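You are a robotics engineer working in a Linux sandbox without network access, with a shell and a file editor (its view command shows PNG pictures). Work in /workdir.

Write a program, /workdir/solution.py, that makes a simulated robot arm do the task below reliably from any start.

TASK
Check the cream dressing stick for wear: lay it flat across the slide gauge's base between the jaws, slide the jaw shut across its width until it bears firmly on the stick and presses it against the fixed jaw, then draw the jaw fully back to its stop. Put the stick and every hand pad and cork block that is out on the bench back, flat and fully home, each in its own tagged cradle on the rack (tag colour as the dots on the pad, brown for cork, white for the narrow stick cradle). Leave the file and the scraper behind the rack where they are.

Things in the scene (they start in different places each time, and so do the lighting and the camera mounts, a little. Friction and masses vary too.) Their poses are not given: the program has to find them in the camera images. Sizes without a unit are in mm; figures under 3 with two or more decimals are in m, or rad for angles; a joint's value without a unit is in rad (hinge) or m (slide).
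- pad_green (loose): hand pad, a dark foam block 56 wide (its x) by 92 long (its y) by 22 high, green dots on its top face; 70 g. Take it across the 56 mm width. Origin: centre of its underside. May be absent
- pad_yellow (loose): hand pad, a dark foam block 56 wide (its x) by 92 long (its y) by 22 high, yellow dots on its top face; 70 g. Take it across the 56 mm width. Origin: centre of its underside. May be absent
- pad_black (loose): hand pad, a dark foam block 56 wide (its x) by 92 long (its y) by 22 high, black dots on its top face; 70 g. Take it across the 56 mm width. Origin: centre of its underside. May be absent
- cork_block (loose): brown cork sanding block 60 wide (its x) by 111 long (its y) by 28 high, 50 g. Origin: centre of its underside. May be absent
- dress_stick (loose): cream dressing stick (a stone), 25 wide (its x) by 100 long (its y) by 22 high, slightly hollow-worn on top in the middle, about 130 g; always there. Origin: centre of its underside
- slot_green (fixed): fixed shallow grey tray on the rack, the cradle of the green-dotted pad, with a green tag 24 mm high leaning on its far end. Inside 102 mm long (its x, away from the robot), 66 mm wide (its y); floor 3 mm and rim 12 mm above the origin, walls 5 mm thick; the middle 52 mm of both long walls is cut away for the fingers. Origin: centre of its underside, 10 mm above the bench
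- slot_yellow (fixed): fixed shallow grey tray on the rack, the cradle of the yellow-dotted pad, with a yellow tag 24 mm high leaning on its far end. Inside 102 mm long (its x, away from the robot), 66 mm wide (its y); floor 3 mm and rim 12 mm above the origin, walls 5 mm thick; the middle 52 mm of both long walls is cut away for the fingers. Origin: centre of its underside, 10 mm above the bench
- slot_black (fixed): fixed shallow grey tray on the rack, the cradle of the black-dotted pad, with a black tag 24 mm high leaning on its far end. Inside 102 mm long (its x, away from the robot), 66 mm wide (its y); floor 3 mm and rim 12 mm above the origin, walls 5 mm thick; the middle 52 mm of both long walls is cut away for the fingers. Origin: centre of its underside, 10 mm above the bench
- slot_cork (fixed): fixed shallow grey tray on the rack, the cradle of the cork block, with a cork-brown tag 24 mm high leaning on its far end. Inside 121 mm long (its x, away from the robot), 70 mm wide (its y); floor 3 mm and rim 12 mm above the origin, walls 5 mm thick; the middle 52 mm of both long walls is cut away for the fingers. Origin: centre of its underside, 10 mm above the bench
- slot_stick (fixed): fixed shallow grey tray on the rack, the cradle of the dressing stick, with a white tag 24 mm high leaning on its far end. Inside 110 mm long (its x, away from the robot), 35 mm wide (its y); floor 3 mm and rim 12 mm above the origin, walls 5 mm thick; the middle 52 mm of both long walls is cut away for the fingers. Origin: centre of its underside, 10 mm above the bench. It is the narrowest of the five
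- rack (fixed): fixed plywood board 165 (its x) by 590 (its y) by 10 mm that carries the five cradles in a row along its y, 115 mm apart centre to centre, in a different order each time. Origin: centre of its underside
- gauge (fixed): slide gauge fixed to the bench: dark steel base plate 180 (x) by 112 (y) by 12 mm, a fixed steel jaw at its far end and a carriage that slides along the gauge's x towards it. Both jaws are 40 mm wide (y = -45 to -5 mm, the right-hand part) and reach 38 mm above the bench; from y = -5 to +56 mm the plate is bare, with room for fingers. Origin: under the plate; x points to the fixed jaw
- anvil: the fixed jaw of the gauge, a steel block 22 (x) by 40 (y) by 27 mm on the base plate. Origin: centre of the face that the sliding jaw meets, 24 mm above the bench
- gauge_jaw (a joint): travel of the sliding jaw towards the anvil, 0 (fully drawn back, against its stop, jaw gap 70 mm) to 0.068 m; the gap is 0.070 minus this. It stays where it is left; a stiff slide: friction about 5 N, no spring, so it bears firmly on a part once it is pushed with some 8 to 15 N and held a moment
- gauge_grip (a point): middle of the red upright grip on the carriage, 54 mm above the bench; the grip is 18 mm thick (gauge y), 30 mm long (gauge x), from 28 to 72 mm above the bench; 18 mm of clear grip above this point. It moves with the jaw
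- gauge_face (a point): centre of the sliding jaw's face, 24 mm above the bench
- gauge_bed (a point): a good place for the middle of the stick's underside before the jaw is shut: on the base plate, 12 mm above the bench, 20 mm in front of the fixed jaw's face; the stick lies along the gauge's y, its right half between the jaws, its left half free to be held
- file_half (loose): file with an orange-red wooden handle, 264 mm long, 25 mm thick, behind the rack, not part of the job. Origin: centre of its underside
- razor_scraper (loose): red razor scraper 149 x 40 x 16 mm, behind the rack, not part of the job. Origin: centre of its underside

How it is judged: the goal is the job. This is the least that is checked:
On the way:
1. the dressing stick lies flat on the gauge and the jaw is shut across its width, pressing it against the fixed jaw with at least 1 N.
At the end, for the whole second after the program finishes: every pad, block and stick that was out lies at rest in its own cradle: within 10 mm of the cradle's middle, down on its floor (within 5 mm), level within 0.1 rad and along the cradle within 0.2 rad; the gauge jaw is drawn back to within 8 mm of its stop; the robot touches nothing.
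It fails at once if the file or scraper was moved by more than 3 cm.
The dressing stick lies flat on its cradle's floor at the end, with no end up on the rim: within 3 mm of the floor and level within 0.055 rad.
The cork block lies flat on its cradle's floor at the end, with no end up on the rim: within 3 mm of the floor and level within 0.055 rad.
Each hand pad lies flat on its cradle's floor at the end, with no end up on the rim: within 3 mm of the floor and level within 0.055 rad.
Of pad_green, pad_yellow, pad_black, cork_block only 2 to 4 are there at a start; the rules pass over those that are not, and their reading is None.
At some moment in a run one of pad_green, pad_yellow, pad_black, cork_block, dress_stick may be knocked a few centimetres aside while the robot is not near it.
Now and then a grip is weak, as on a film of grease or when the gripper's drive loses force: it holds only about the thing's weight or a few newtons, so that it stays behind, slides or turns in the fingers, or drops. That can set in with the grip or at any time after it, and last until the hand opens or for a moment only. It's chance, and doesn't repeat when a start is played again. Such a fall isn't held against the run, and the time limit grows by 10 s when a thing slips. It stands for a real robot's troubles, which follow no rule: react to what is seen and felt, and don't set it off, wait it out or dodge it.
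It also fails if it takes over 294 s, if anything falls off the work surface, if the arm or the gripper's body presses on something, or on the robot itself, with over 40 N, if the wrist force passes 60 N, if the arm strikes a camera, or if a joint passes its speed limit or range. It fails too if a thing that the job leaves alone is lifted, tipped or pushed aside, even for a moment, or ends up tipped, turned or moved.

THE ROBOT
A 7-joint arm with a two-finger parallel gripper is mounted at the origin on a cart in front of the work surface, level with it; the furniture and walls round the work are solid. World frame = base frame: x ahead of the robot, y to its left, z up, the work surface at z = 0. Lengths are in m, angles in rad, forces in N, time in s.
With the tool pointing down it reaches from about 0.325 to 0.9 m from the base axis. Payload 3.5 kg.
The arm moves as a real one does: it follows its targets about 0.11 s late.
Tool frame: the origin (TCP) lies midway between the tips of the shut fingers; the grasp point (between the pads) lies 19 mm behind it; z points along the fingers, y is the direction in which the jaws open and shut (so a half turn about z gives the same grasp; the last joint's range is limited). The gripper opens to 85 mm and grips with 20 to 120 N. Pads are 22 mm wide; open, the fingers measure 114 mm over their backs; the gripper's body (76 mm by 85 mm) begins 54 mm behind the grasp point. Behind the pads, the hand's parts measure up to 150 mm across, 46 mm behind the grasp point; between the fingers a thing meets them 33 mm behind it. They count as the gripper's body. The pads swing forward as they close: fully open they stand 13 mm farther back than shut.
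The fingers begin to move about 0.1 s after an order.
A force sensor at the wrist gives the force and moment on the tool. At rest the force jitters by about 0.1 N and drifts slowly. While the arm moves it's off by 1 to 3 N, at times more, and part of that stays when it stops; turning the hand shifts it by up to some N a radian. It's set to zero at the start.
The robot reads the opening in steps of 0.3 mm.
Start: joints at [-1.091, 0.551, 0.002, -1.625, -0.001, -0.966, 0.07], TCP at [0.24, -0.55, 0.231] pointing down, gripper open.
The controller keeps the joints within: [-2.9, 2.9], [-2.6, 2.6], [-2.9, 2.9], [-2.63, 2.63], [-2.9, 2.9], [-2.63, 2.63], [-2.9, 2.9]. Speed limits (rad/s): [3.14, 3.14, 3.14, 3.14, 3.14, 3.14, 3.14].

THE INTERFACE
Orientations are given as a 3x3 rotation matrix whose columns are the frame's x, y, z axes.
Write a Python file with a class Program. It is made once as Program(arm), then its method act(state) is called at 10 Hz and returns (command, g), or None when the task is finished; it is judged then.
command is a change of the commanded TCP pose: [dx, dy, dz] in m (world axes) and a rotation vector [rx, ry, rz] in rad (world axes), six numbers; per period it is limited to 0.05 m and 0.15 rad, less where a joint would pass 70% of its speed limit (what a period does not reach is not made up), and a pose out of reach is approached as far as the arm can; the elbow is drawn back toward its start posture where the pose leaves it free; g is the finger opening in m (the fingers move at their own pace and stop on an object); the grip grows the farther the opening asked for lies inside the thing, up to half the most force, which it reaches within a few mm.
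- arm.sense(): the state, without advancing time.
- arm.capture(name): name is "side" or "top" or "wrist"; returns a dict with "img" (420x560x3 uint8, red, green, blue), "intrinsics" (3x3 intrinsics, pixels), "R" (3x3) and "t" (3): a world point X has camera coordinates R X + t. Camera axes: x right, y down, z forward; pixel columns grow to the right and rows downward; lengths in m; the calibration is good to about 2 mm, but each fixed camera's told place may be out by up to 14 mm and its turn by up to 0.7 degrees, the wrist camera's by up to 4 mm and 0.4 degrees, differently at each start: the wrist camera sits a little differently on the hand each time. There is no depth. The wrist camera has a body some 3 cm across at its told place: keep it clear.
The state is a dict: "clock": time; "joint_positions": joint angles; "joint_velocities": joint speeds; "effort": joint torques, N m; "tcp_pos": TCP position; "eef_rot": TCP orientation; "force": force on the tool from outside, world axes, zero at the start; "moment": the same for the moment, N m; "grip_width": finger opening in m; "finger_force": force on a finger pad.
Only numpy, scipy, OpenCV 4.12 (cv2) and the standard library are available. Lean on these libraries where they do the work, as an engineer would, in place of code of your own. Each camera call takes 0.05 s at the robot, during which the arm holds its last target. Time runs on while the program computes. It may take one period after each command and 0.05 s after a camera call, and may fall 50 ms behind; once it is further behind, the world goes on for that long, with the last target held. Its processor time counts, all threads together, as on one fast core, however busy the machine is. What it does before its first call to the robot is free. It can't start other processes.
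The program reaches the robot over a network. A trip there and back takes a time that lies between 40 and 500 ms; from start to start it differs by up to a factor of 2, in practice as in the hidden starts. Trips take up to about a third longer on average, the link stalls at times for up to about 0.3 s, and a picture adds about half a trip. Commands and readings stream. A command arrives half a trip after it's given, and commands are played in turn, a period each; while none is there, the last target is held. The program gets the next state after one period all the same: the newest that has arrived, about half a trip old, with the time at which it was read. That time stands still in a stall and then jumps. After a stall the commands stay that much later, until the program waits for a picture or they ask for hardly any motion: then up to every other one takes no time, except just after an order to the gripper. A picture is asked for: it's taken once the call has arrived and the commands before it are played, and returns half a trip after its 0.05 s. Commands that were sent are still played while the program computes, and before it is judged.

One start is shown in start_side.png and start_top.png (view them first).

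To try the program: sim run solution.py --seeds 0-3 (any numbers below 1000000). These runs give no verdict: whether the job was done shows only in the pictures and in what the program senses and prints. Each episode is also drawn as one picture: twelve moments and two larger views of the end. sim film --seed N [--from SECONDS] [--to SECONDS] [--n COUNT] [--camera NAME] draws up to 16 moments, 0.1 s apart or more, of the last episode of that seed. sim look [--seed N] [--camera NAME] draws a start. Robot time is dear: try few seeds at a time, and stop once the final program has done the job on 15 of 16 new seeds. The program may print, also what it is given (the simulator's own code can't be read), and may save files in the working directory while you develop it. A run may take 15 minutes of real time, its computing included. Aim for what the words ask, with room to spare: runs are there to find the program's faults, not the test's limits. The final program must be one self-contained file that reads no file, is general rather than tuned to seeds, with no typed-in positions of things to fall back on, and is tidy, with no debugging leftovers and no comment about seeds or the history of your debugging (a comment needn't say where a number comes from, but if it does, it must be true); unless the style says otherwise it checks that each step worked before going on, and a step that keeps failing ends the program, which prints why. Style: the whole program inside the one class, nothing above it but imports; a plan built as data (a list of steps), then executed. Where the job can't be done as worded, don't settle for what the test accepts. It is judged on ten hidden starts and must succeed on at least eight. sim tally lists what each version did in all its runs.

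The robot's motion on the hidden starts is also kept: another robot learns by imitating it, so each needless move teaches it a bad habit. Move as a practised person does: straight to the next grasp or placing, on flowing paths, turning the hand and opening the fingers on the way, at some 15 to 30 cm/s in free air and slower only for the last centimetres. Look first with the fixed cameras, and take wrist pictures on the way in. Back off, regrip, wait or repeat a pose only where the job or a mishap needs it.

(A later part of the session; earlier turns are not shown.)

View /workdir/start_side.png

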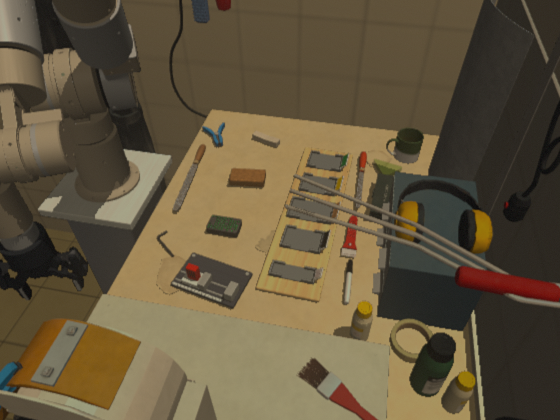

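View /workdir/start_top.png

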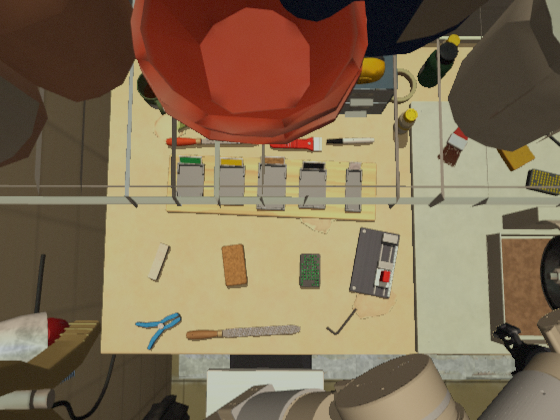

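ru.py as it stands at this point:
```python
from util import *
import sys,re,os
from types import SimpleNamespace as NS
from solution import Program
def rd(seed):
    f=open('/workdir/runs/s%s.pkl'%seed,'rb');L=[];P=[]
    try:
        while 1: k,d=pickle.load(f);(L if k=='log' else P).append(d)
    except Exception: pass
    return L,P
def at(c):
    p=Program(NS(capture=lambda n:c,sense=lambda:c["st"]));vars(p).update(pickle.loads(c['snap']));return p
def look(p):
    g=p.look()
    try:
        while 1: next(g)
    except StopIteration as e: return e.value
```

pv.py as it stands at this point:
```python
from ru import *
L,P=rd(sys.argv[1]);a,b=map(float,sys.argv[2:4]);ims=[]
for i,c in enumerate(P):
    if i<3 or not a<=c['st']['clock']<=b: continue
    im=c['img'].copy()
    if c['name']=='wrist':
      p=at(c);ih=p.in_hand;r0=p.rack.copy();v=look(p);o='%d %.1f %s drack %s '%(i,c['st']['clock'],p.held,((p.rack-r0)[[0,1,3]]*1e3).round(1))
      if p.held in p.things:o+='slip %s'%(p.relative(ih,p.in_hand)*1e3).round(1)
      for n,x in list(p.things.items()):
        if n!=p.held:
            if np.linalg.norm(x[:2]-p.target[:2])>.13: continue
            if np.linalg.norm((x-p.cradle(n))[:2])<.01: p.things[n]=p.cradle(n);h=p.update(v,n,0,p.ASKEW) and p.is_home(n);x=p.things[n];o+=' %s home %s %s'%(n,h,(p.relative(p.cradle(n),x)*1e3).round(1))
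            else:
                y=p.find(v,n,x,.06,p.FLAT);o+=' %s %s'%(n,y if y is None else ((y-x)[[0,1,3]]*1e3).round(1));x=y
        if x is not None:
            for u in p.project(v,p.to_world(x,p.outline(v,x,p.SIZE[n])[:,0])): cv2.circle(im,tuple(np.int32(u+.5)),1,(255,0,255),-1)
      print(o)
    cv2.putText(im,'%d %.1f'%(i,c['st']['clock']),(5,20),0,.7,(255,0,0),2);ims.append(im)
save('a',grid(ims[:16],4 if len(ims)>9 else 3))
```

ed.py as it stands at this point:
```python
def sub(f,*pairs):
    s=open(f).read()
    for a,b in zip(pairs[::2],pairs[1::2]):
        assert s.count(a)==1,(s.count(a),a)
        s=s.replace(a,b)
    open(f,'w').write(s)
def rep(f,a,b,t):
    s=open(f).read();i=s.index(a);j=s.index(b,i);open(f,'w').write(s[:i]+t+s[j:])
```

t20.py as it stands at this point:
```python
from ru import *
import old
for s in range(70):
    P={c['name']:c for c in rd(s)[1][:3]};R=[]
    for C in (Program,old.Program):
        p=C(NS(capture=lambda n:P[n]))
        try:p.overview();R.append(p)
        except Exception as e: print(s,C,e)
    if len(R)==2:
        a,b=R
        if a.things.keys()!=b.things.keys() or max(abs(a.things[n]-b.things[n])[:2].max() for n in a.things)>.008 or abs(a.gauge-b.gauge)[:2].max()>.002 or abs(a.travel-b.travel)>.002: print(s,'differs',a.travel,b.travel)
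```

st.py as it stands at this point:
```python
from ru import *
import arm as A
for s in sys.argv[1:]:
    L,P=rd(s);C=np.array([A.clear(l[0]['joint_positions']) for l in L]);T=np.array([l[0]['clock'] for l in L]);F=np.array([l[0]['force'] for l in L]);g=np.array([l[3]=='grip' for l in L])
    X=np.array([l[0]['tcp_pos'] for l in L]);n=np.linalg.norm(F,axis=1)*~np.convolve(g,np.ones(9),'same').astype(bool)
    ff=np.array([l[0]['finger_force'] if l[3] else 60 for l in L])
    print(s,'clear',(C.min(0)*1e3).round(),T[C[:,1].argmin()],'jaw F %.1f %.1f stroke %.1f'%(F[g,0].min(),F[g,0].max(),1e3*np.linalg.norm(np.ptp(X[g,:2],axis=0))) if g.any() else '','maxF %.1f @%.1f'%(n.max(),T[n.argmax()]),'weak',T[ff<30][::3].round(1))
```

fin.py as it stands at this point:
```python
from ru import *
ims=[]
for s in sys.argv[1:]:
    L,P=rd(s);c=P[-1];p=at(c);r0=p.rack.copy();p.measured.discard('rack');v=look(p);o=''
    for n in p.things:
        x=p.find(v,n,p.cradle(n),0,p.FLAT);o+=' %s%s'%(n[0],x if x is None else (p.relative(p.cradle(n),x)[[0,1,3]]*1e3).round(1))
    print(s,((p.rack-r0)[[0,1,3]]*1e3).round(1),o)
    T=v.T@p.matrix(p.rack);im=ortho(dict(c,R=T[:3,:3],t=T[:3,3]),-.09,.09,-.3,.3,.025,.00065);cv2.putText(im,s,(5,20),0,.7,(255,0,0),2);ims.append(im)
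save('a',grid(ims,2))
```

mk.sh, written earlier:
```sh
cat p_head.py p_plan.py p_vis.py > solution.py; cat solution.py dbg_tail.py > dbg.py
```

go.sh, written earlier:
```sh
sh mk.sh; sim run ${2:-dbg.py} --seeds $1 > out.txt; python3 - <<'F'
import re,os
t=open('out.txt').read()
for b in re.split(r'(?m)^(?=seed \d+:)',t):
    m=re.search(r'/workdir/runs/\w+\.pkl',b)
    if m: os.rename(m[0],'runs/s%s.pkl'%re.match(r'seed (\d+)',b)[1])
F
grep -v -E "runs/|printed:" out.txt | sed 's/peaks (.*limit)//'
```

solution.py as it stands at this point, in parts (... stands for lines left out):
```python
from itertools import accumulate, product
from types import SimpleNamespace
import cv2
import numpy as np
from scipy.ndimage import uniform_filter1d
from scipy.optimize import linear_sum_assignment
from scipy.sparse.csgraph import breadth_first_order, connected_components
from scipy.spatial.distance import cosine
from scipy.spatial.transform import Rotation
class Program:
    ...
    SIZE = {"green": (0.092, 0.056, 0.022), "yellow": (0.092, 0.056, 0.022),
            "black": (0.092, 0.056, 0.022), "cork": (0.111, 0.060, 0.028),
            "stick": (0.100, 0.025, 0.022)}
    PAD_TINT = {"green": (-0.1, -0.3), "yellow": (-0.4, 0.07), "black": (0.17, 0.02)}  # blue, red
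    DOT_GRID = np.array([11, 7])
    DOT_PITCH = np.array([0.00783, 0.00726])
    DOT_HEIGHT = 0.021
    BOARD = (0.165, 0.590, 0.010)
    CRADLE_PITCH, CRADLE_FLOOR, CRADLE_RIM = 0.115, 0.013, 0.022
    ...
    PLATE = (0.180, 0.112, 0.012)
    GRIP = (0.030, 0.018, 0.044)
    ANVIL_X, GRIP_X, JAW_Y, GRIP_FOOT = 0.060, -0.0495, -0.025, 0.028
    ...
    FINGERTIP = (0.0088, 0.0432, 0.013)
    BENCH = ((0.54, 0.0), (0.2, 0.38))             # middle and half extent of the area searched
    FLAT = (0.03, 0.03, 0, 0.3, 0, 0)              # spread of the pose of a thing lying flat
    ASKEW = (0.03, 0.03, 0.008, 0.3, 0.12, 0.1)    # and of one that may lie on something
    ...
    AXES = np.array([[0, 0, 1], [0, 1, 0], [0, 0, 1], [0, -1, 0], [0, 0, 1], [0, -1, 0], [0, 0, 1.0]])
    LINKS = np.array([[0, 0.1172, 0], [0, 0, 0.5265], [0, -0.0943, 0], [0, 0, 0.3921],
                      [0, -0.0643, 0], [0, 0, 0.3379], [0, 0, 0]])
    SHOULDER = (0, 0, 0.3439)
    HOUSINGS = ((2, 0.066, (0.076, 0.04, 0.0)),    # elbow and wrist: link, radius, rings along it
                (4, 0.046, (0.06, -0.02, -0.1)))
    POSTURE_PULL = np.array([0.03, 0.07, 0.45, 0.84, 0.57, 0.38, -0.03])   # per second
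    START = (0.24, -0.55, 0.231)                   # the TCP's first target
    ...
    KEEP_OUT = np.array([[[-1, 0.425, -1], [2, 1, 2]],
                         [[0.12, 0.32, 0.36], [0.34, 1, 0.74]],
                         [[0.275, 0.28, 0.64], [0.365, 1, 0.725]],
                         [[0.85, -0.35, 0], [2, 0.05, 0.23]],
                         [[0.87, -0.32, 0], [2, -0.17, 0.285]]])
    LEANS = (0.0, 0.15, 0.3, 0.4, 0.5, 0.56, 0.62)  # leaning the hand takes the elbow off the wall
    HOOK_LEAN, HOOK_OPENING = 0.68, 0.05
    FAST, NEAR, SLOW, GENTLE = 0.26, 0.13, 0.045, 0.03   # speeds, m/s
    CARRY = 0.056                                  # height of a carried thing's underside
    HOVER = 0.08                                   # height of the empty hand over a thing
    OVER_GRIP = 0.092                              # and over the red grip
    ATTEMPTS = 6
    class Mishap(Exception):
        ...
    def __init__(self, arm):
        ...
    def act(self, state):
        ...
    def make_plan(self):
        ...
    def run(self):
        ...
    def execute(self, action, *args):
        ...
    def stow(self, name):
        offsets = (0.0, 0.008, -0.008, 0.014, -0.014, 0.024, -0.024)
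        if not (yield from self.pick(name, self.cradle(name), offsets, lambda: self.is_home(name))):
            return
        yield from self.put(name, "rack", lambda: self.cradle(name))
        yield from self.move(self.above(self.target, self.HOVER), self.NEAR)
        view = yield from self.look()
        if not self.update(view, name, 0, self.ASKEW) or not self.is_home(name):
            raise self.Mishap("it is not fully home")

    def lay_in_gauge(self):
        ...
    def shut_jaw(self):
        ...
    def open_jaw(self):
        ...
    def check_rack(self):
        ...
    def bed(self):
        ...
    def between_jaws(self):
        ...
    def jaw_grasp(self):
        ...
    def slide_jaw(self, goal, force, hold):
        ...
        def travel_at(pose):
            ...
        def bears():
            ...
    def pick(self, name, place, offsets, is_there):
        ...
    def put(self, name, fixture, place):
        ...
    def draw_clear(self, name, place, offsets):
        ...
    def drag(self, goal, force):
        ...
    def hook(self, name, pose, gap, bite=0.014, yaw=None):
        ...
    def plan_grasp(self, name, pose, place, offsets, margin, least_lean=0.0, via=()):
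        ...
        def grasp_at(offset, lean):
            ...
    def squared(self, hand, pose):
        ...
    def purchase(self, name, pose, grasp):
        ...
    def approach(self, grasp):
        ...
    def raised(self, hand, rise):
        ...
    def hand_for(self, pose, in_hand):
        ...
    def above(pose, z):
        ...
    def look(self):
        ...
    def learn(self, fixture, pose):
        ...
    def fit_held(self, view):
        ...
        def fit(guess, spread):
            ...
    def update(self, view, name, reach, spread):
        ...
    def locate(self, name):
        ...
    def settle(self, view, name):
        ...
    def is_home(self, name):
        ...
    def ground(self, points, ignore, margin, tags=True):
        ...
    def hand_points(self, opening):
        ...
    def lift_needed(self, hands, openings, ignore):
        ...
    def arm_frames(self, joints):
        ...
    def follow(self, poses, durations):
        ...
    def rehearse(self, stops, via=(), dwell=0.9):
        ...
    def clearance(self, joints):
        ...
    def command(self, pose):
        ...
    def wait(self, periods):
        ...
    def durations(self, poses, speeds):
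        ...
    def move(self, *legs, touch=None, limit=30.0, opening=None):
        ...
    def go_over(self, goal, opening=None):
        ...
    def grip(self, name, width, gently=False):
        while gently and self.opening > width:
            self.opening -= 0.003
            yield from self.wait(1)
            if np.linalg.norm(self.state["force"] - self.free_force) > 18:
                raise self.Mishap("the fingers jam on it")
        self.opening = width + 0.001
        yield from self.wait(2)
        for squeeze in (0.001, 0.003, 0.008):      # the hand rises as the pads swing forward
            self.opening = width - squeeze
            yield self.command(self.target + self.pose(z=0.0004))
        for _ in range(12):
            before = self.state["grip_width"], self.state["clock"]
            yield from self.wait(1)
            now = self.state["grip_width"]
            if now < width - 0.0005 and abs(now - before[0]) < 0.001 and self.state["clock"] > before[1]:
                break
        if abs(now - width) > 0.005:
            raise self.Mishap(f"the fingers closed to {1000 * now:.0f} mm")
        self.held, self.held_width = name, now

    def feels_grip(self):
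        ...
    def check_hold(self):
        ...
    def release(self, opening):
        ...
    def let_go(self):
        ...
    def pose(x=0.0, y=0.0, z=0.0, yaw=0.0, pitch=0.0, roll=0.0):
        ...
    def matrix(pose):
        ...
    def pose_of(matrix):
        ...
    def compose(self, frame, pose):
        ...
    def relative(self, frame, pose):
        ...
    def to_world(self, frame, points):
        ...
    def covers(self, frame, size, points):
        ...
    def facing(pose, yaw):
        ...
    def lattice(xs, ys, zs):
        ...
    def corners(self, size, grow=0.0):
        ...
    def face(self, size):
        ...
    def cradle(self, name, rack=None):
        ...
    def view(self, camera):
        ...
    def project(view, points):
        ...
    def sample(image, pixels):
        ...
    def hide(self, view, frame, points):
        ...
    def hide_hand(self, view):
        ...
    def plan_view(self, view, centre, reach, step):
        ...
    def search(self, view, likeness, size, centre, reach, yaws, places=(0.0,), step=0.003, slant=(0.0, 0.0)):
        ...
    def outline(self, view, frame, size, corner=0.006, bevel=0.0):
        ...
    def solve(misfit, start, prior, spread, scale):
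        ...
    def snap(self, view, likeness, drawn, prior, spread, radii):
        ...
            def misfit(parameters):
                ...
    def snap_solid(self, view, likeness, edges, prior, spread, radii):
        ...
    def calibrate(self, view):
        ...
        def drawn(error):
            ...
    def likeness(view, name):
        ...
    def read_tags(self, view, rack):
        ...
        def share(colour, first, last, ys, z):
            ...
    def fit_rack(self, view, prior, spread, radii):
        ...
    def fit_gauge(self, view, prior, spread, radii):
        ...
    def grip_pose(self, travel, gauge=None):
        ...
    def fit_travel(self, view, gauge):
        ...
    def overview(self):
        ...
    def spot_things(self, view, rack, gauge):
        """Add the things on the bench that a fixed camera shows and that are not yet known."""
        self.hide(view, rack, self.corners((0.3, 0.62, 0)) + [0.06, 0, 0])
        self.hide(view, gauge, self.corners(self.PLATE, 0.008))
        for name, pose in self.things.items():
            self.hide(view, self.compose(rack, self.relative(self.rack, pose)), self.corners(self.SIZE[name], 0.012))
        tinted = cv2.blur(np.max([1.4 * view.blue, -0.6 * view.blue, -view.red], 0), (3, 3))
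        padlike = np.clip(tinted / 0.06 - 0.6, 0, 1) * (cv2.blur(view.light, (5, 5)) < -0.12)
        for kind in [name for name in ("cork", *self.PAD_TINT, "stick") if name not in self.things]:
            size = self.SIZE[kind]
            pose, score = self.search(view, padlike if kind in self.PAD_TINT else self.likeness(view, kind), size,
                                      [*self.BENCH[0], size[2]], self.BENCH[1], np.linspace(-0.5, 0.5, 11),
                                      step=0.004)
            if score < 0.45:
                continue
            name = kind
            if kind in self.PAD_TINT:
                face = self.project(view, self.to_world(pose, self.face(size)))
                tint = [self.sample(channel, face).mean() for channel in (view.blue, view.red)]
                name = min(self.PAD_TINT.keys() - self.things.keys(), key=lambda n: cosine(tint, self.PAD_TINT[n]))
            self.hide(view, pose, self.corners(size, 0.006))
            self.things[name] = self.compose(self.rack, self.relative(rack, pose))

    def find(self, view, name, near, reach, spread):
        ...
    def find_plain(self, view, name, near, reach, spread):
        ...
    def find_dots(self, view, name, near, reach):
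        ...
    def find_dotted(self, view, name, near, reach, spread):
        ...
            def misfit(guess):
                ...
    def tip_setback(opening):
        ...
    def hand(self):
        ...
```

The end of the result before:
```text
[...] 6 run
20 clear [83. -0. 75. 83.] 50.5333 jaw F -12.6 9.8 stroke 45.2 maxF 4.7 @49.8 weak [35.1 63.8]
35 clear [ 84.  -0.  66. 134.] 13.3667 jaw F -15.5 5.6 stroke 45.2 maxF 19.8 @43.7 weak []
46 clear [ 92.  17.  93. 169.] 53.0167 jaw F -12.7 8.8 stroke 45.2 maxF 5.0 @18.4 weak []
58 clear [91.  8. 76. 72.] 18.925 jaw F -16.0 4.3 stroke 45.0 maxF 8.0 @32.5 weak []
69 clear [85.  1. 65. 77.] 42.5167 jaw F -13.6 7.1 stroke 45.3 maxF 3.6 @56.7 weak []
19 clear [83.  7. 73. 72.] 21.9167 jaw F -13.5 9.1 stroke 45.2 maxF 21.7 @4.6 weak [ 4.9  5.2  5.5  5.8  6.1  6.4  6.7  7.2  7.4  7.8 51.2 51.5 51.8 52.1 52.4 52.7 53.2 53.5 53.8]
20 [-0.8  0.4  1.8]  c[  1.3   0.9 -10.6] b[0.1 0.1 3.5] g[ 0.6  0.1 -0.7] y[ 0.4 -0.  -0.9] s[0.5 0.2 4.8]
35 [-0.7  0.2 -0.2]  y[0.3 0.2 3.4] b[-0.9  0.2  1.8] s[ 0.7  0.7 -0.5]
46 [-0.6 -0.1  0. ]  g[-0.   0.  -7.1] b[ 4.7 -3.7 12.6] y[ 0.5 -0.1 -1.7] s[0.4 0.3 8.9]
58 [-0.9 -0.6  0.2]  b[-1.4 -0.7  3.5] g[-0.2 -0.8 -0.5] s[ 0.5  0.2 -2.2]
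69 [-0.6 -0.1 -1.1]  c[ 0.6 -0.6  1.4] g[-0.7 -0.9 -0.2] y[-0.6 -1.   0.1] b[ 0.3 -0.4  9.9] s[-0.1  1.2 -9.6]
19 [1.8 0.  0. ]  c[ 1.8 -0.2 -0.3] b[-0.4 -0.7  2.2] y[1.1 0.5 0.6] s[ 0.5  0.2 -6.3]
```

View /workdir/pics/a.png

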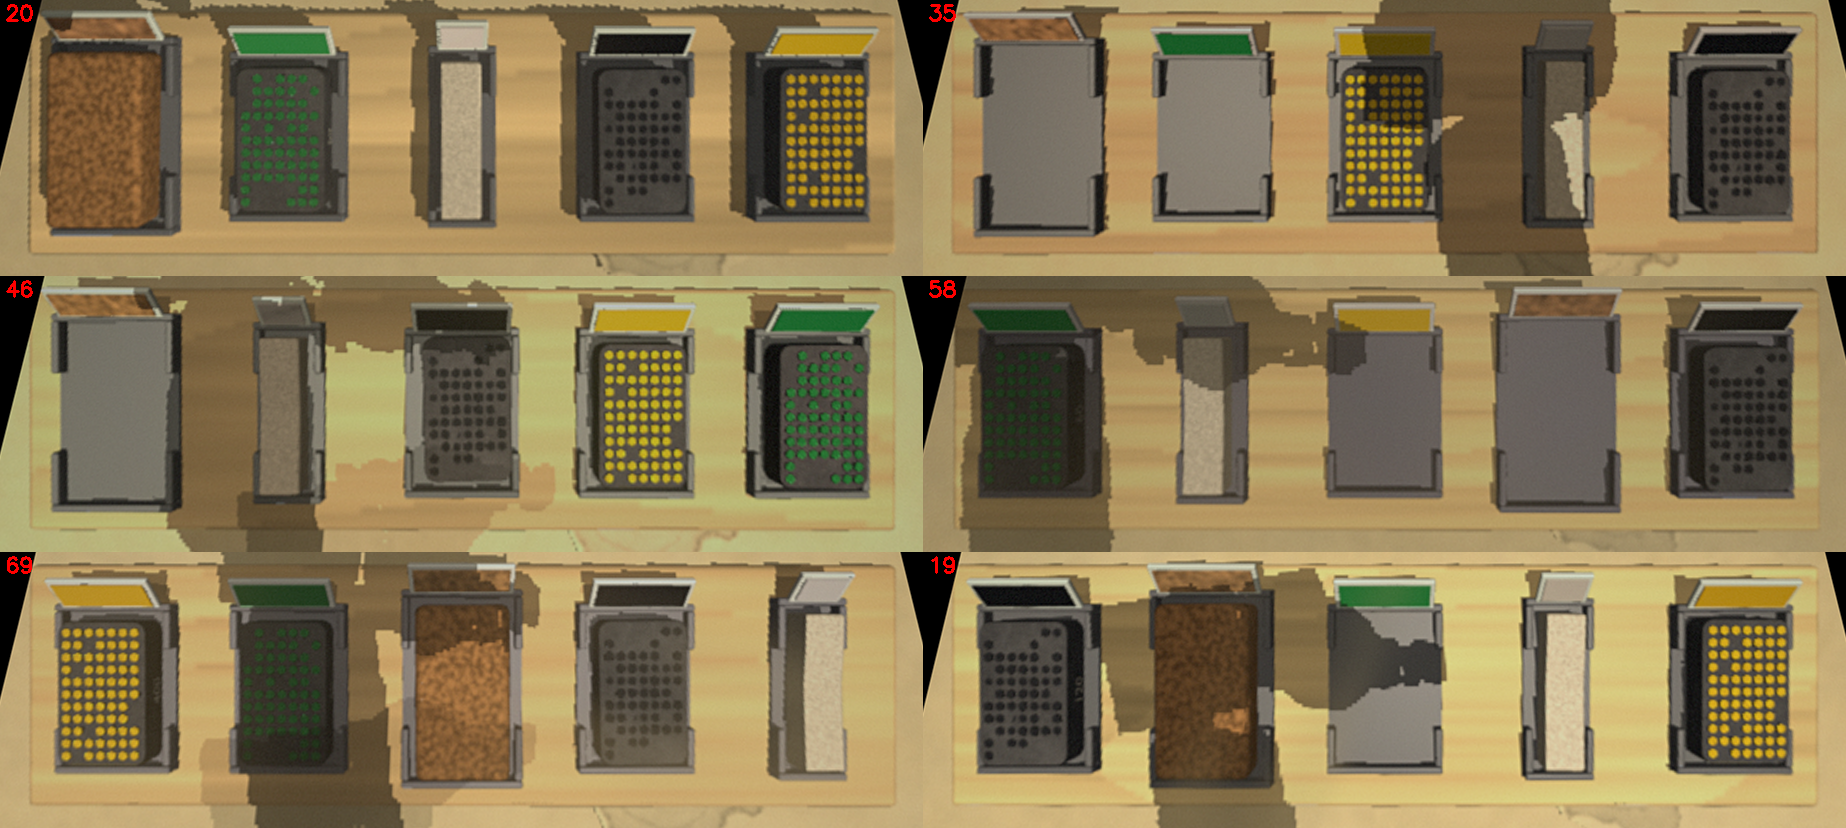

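```bash
cd /workdir && export OMP_NUM_THREADS=1; python3 - <<'E'
from ru import *
np.set_printoptions(precision=2,suppress=True,linewidth=200)
L,P=rd(46);i=[l[3] for l in L].index('grip')
for st,t,g,h in L[i-7:i+45:2]: print(round(st['clock'],1),(t[:3]*1e3).round(1),st['force'],g,round(st['grip_width'],4),h)
for s in range(70):
    P={c['name']:c for c in rd(s)[1][:3]};p=Program(NS(capture=lambda n:P[n]));A=[];sp=p.spot_things
    p.spot_things=lambda *a:(A.append(a),sp(*a));p.overview();T=dict(p.things);o=p.search;S=[]
    def se(*a,**k): r=o(*a,**k);S.append(r[1]);return r
    p.search=se;p.things={};sp(p.view('side'),*A[1][1:])
    ok=T.keys()==p.things.keys() and max(np.linalg.norm((T[n]-p.things[n])[:2]) for n in T)<.025
    if not ok or any(.33<x<.6 for x in S): print(s,np.array(S),ok)
E
python3 pv.py 19 37 42; python3 pv.py 20 58 70 >/dev/null
```

```text
3.0 [ 431.2 -359.3   52. ] [ 0.51 -0.1   0.5 ] 0.046 0.0459 None
3.2 [ 431.2 -359.3   52. ] [ 0.01  0.06 -0.19] 0.031 0.0459 None
3.4 [ 431.2 -359.3   52.8] [ 0.35  0.3  -0.17] 0.027 0.0311 None
3.6 [ 431.2 -359.3   53.2] [-0.07 -0.7  -9.78] 0.022 0.0286 None
3.8 [ 426.7 -359.6   53.2] [  1.21  -1.91 -12.3 ] 0.022 0.0286 grip
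4.0 [ 414.4 -360.3   53.2] [  5.93  -3.71 -19.29] 0.022 0.0286 grip
4.2 [ 401.2 -361.    53.2] [  6.13  -3.89 -20.57] 0.022 0.0286 grip
4.4 [ 394.2 -361.5   53.2] [  6.    -3.3  -22.38] 0.022 0.0286 grip
4.6 [ 393.1 -361.5   53.2] [  5.39  -3.48 -23.72] 0.022 0.0286 grip
4.8 [ 391.7 -361.6   53.2] [  7.46  -3.02 -23.27] 0.022 0.0286 grip
5.0 [ 391.  -361.6   53.2] [ 10.19  -2.99 -24.54] 0.046 0.0286 None
5.2 [ 391.  -361.6   53.2] [ 2.21  1.91 -1.26] 0.046 0.0321 None
5.4 [ 391.  -361.6   62. ] [0.73 0.28 0.25] 0.046 0.0459 None
5.6 [ 391.5 -358.4   83.2] [ 0.26  0.01 -0.37] 0.076 0.0459 None
5.8 [ 394.9 -335.2   90.6] [ 0.19 -0.14 -0.18] 0.076 0.064 None
6.0 [ 400.1 -300.3   88.9] [ 0.03 -0.23  0.35] 0.076 0.0761 None
6.2 [ 405.2 -265.5   87.1] [ 0.48  0.07 -0.56] 0.076 0.0761 None
6.4 [ 410.4 -230.6   85.3] [-0.25 -1.44 -0.18] 0.076 0.0761 None
6.6 [ 415.5 -195.7   83.5] [-0.52 -0.6  -1.06] 0.076 0.0761 None
6.8 [ 420.7 -160.9   81.7] [ 0.09 -0.79 -0.17] 0.076 0.0761 None
7.0 [ 424.8 -133.2   80.3] [-0.04 -1.26  0.06] 0.076 0.0761 None
7.2 [ 425.7 -126.9   80. ] [-0.02 -0.88  0.14] 0.076 0.0761 None
7.4 [ 425.7 -127.    77.7] [ 0.82 -0.28  0.36] 0.076 0.0761 None
7.8 [ 425.3 -127.6   60.5] [-0.1  -0.93  0.81] 0.076 0.0761 None
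8.0 [ 424.9 -128.5   34.5] [ 0.06 -1.26  0.53] 0.076 0.0761 None
8.2 [ 424.8 -128.7   11.2] [-0.17 -0.23  0.49] 0.076 0.0761 None
0 [0.85 0.67 0.66 0.55 0.21] False
1 [0.21 0.68 0.66 0.5  0.25] False
2 [0.88 0.67 0.65 0.64 0.53] False
3 [0.83 0.68 0.63 0.45 0.6 ] True
4 [0.82 0.69 0.67 0.65 0.62] False
5 [0.21 0.64 0.64 0.42 0.55] True
6 [0.22 0.69 0.67 0.47 0.21] False
7 [0.22 0.68 0.66 0.54 0.21] False
8 [0.29 0.7  0.66 0.71 0.59] False
9 [0.77 0.71 0.66 0.66 0.56] True
10 [0.35 0.69 0.66 0.63 0.6 ] False
11 [0.41 0.67 0.67 0.66 0.58] False
12 [0.87 0.66 0.65 0.64 0.56] False
13 [0.86 0.62 0.57 0.44 0.57] False
14 [0.81 0.68 0.58 0.54 0.57] False
15 [0.85 0.64 0.43 0.43 0.61] True
16 [0.83 0.67 0.71 0.41 0.62] False
17 [0.82 0.69 0.66 0.49 0.21] False
18 [0.88 0.65 0.64 0.44 0.54] False
19 [0.83 0.65 0.62 0.44 0.55] True
20 [0.76 0.64 0.62 0.59 0.52] False
21 [0.87 0.68 0.67 0.64 0.58] False
22 [0.74 0.69 0.66 0.64 0.58] False
23 [0.82 0.63 0.59 0.47 0.27] False
24 [0.23 0.71 0.68 0.35 0.66] False
25 [0.72 0.66 0.65 0.61 0.53] False
26 [0.87 0.69 0.65 0.61 0.59] False
27 [0.77 0.7  0.64 0.7  0.6 ] False
28 [0.79 0.7  0.7  0.68 0.59] False
29 [0.57 0.67 0.66 0.34 0.64] False
30 [0.22 0.67 0.68 0.31 0.57] True
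31 [0.83 0.7  0.66 0.45 0.56] True
32 [0.87 0.69 0.67 0.65 0.56] False
33 [0.21 0.68 0.68 0.32 0.62] False
34 [0.69 0.67 0.44 0.44 0.57] True
35 [0.21 0.68 0.63 0.5  0.21] False
36 [0.84 0.66 0.72 0.64 0.59] False
37 [0.69 0.67 0.44 0.44 0.61] False
38 [0.22 0.69 0.64 0.61 0.53] False
39 [0.6  0.69 0.69 0.67 0.59] False
40 [0.21 0.65 0.64 0.5  0.21] False
41 [0.68 0.67 0.54 0.23 0.22] False
42 [0.85 0.65 0.65 0.39 0.56] True
43 [0.22 0.69 0.66 0.49 0.2 ] False
44 [0.57 0.68 0.66 0.47 0.21] False
45 [0.8  0.68 0.66 0.64 0.55] False
46 [0.22 0.7  0.66 0.65 0.49] False
47 [0.85 0.69 0.55 0.33 0.23] False
48 [0.86 0.66 0.64 0.45 0.2 ] False
49 [0.58 0.63 0.5  0.22 0.21] False
50 [0.83 0.68 0.67 0.45 0.53] False
51 [0.88 0.65 0.62 0.51 0.21] False
52 [0.21 0.66 0.66 0.62 0.62] False
53 [0.85 0.67 0.61 0.61 0.57] False
54 [0.83 0.66 0.6  0.42 0.59] True
55 [0.22 0.68 0.63 0.45 0.2 ] False
56 [0.61 0.71 0.66 0.4  0.56] False
57 [0.83 0.67 0.56 0.26 0.22] False
58 [0.22 0.64 0.63 0.45 0.25] False
59 [0.82 0.69 0.62 0.37 0.58] False
60 [0.85 0.65 0.46 0.32 0.21] False
61 [0.9  0.67 0.66 0.61 0.55] False
62 [0.22 0.68 0.67 0.66 0.6 ] False
63 [0.21 0.67 0.66 0.65 0.53] True
64 [0.8  0.7  0.67 0.39 0.6 ] False
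65 [0.22 0.71 0.67 0.32 0.61] False
66 [0.88 0.64 0.63 0.44 0.61] True
67 [0.87 0.63 0.63 0.61 0.55] False
68 [0.86 0.62 0.49 0.26 0.22] False
69 [0.78 0.69 0.66 0.62 0.58] False
13 37.2 stick drack [-0.1  2.6 -2.3] slip [-0.8  0.2  0.   0.   0.   0. ] yellow home True [ 1.3  0.4  0.1  3.  -7.4  2.4]
14 39.6 None drack [ 0.1 -0.  -0.3]  yellow home True [ 1.2  0.3 -0.2  4.4 -5.6  1.9] stick home False [  10.3    0.7   30.5   13.4 -439.9   -3.2]
15 40.6 None drack [-0.7  0.6  1.3]  yellow home True [ 1.9 -0.3 -0.4  1.4 -1.5  2. ] stick [-3.1 -1.4  4.2]
```

```bash
cd /workdir && export OMP_NUM_THREADS=1; cp solution.py old.py; cat > e13.py <<'E'
from ed import *
sub('p_vis.py','''            if score < 0.45:
                continue
''','''            if score < 0.38:
                continue
''','''                face = self.project(view, self.to_world(pose, self.face(size)))
''','''                face, wide = (self.project(view, self.to_world(pose, self.face(size) * [1, f, 1])) for f in (1, 1.5))
                if np.mean(self.sample(padlike * view.free, wide) > 0.1) < 0.75:
                    continue
''')
sub('p_plan.py','''        for squeeze in (0.001, 0.003, 0.008):      # the hand rises as the pads swing forward
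''','''        rise = 0.0004 if name in self.things else 0.0   # the pads swing forward and push a thing down
        for squeeze in (0.001, 0.003, 0.008):
''','self.pose(z=0.0004)','self.pose(z=rise)',
'''        if not self.update(view, name, 0, self.ASKEW) or not self.is_home(name):
''','''        seen = self.update(view, name, 0, self.ASKEW)
        if not seen or self.things[name][2] > self.CRADLE_RIM + 0.005:   # the fit may have caught the tag
            self.things[name] = self.cradle(name)
            seen = self.update(view, name, 0, self.FLAT)
        if not seen or not self.is_home(name):
''')
E
python3 e13.py; sh mk.sh; python3 t20.py; sed 's/^                if np.mean(self.sample(padlike \* view.free, wide)/                print("F %.2f %.2f"%(np.mean(self.sample(padlike * view.free, wide) > 0.1),score))\n&/' solution.py > s2.py; python3 - <<'E' | sort | awk '/^F/&&$2<0.97 || !/^F/'
from ru import *
import s2
for s in range(70):
    P={c['name']:c for c in rd(s)[1][:3]};s2.Program(NS(capture=lambda n:P[n])).overview()
for s,i in ((19,14),('11c',12),('11b',12),('11c',16),('19a',22),('19a',25)):
    p=at(rd(s)[1][i]);v=look(p);p.things['stick']=p.cradle('stick');print(s,i,p.update(v,'stick',0,p.FLAT) and p.is_home('stick'))
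E
python3 -m pyflakes solution.py; awk 'length>120{print FILENAME": "FNR}' p_*.py; python3 - <<'E'
from ru import *
print(sorted(round(float(at(rd(s)[1][3]).travel),3) for s in list(range(22))+[35,46,58,69]))
E
```

```text
20 differs 0.024037949191102442 0.024037949191102442
11b 12 True
11c 12 True
11c 16 False
19 14 True
19a 22 False
19a 25 False
F 0.56 0.39
F 0.56 0.40
F 0.75 0.58
F 0.88 0.52
F 0.89 0.87
F 0.90 0.87
F 0.91 0.85
F 0.95 0.77
F 0.95 0.86
F 0.96 0.83
F 0.96 0.84
F 0.96 0.87
F 0.96 0.89
F 0.96 0.89
[0.015, 0.016, 0.017, 0.017, 0.018, 0.019, 0.02, 0.023, 0.023, 0.024, 0.024, 0.025, 0.026, 0.026, 0.027, 0.027, 0.027, 0.027, 0.029, 0.03, 0.03, 0.03, 0.031, 0.031, 0.035, 0.035]
```

```bash
cd /workdir && export OMP_NUM_THREADS=1; cat > e14.py <<'E'
from ed import *
sub('p_vis.py','> 0.1) < 0.75','> 0.1) < 0.7',
'''        padlike = np.clip(tinted / 0.06 - 0.6, 0, 1) * (cv2.blur(view.light, (5, 5)) < -0.12)
''','''        bench = self.plan_view(view, [*self.BENCH[0], 0], self.BENCH[1], 0.01)[1]
        lit = np.percentile(self.sample(view.light, bench), 85)
        padlike = np.clip(tinted / 0.06 - 0.6, 0, 1) * (cv2.blur(view.light, (5, 5)) < lit - 0.17)
''')
sub('p_plan.py','seen = self.update(view, name, 0, self.FLAT)','seen = self.update(view, name, 0, self.FLAT + self.pose(roll=0.1))')
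E
python3 e14.py; sh mk.sh; python3 t20.py; sed 's/^                if np.mean(self.sample(padlike \* view.free, wide)/                print("F %.2f %.2f"%(np.mean(self.sample(padlike * view.free, wide) > 0.1),score))\n&/' solution.py > s2.py; python3 - <<'E' | sort | awk '/^F/&&$2<0.96 || !/^F/'
from ru import *
import s2
for s in range(70):
    P={c['name']:c for c in rd(s)[1][:3]};s2.Program(NS(capture=lambda n:P[n])).overview()
for s,i in ((19,14),('11c',12),('11b',12),('11c',16),('19a',22),('19a',25)):
    p=at(rd(s)[1][i]);v=look(p);p.things['stick']=p.cradle('stick');print(s,i,p.update(v,'stick',0,p.FLAT+p.pose(roll=.1)) and p.is_home('stick'),p.things['stick'][5])
E
sh go.sh 22-29; python3 st.py 22 23 24 25 26 27 28 29; python3 fin.py 22 23 24 25 26 27 28 29
```

View /workdir/pics/a.png

```text
11b 12 False -0.35622048370852283
11c 12 False 0.0
11c 16 False -0.3170046508363755
19 14 True 0.01113851716202435
19a 22 False -0.49650995143358123
19a 25 False -0.5887468785930761
F 0.58 0.39
F 0.58 0.39
F 0.88 0.52
F 0.89 0.87
F 0.90 0.87
F 0.91 0.85
F 0.95 0.77
F 0.95 0.86
seed 22: ran (76.28 s, 1.11 s of it while the program computed)
  : {'wrist_N': 19.25, 'joint_speed': 0.4}
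    The jaw bears on the stick at a gap of about 25 mm.
    Done: the stick is gauged and everything is in its cradle.
seed 23: ran (61.89 s, 1.14 s of it while the program computed)
  : {'wrist_N': 19.23, 'joint_speed': 0.42}
    The jaw bears on the stick at a gap of about 25 mm.
    Done: the stick is gauged and everything is in its cradle.
seed 24: ran (53.64 s, 0.97 s of it while the program computed)
  : {'wrist_N': 21.3, 'joint_speed': 0.41}
    The jaw bears on the stick at a gap of about 25 mm.
    Done: the stick is gauged and everything is in its cradle.
seed 25: ran (71.82 s, 1.12 s of it while the program computed)
  : {'wrist_N': 21.64, 'joint_speed': 0.4}
    25.6 s, stow black: it is not fully home
    The jaw bears on the stick at a gap of about 25 mm.
    Done: the stick is gauged and everything is in its cradle.
seed 26: ran (66.05 s, 1.19 s of it while the program computed)
  : {'wrist_N': 19.65, 'joint_speed': 0.37}
    The jaw bears on the stick at a gap of about 26 mm.
    Done: the stick is gauged and everything is in its cradle.
seed 27: ran (70.51 s, 1.18 s of it while the program computed)
  : {'wrist_N': 21.27, 'joint_speed': 0.35}
    The jaw bears on the stick at a gap of about 25 mm.
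    Done: the stick is gauged and everything is in its cradle.
seed 28: ran (69.75 s, 1.38 s of it while the program computed)
  : {'wrist_N': 19.12, 'joint_speed': 0.38}
    The jaw bears on the stick at a gap of about 25 mm.
    Done: the stick is gauged and everything is in its cradle.
seed 29: ran (55.86 s, 1.01 s of it while the program computed)
  : {'wrist_N': 20.38, 'joint_speed': 0.35}
    The jaw bears on the stick at a gap of about 25 mm.
    Done: the stick is gauged and everything is in its cradle.
seed 22 drawn, picture: /workdir/pics/film_121_22.png
seed 23 drawn, picture: /workdir/pics/film_121_23.png
seed 24 drawn, picture: /workdir/pics/film_121_24.png
seed 25 drawn, picture: /workdir/pics/film_121_25.png
seed 26 drawn, picture: /workdir/pics/film_121_26.png
seed 27 drawn, picture: /workdir/pics/film_121_27.png
seed 28 drawn, picture: /workdir/pics/film_121_28.png
seed 29 drawn, picture: /workdir/pics/film_121_29.png
8 run
22 clear [81. -5. 62. 93.] 24.2333 jaw F -13.7 8.5 stroke 45.3 maxF 22.1 @68.5 weak [54.5 54.8 55.1 55.4 55.7 56.  56.3 56.8 57.1 57.4]
23 clear [92. 11. 80. 86.] 55.0917 jaw F -14.9 6.5 stroke 45.3 maxF 6.1 @13.7 weak []
24 clear [79. -6. 59. 87.] 28.6417 jaw F -13.9 8.2 stroke 45.2 maxF 20.5 @31.9 weak []
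25 clear [ 87.  14.  84. 104.] 15.1333 jaw F -14.3 7.2 stroke 45.2 maxF 4.2 @35.8 weak []
26 clear [80. -6. 62. 93.] 23.7667 jaw F -13.7 7.3 stroke 45.2 maxF 14.4 @17.9 weak []
27 clear [73. 13. 84. 94.] 49.975 jaw F -14.5 8.4 stroke 45.2 maxF 19.5 @27.1 weak []
28 clear [79. -5. 58. 77.] 48.075 jaw F -13.8 7.5 stroke 45.3 maxF 18.6 @39.2 weak [9.8]
29 clear [ 89.   5.  76. 147.] 31.9333 jaw F -12.6 8.5 stroke 45.2 maxF 11.6 @4.9 weak [27.1 27.4 27.7 28.2 28.5 28.8]
22 [ 0.  -0.8 -2. ]  c[ 0.9 -1.5 -1.6] g[-0.1 -0.7 -4.7] b[ 0.2 -1.4  1.9] y[ 1.1 -0.5  3.1] s[ 1.4 -0.4  0.2]
23 [ 1.2 -0.7  0.9]  c[ 2.2 -0.1 -8. ] b[-0.6 -0.6 -1.1] y[-0.1 -0.8 -6.6] s[-2.2 -4.5 -5.1]
24 [-0.2  0.4  0.4]  y[ 1.7 -0.8  1.3] g[-2.3 -0.8  3.2] s[ 0.8 -0.1  3.4]
25 [-0.9  0.3  2. ]  c[ 3.5  0.7 -2. ] b[ -5.8   0.  -12.1] g[ 2.2 -0.4 -1.1] y[ 1.9  0.  -5.4] s[-0.6 -2.3 -8.6]
26 [-0.7  0.4 -0.9]  c[ 1.5 -0.1 -3.8] g[ -4.   -1.7 -14. ] b[ 0.5 -0.2 -0.5] y[-0.  -0.4 -3.5] s[ 2.   0.5 -8.3]
27 [ 0.9 -0.9 -3.1]  c[ 1.9 -1.4  1.9] b[-1.5 -1.7  0.8] y[-1.4 -2.6  4. ] g[ 0.2 -0.5 -1.8] s[-0.5 -0.5  9.6]
28 [ 1.2 -0.7 -0.6]  c[ 1.6 -1.3  4.5] g[ 0.8 -0.4 -0.3] b[-1.2 -1.1  7.9] y[ 4.1 -0.9  2.6] s[ 0.5 -0.4 -2.7]
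29 [ 1.7 -0.1 -0.5]  c[ 1.1 -0.2  9.3] g[2.3 0.3 0.5] y[-0.2 -0.1  2.5] s[0.5 0.2 0.5]
```

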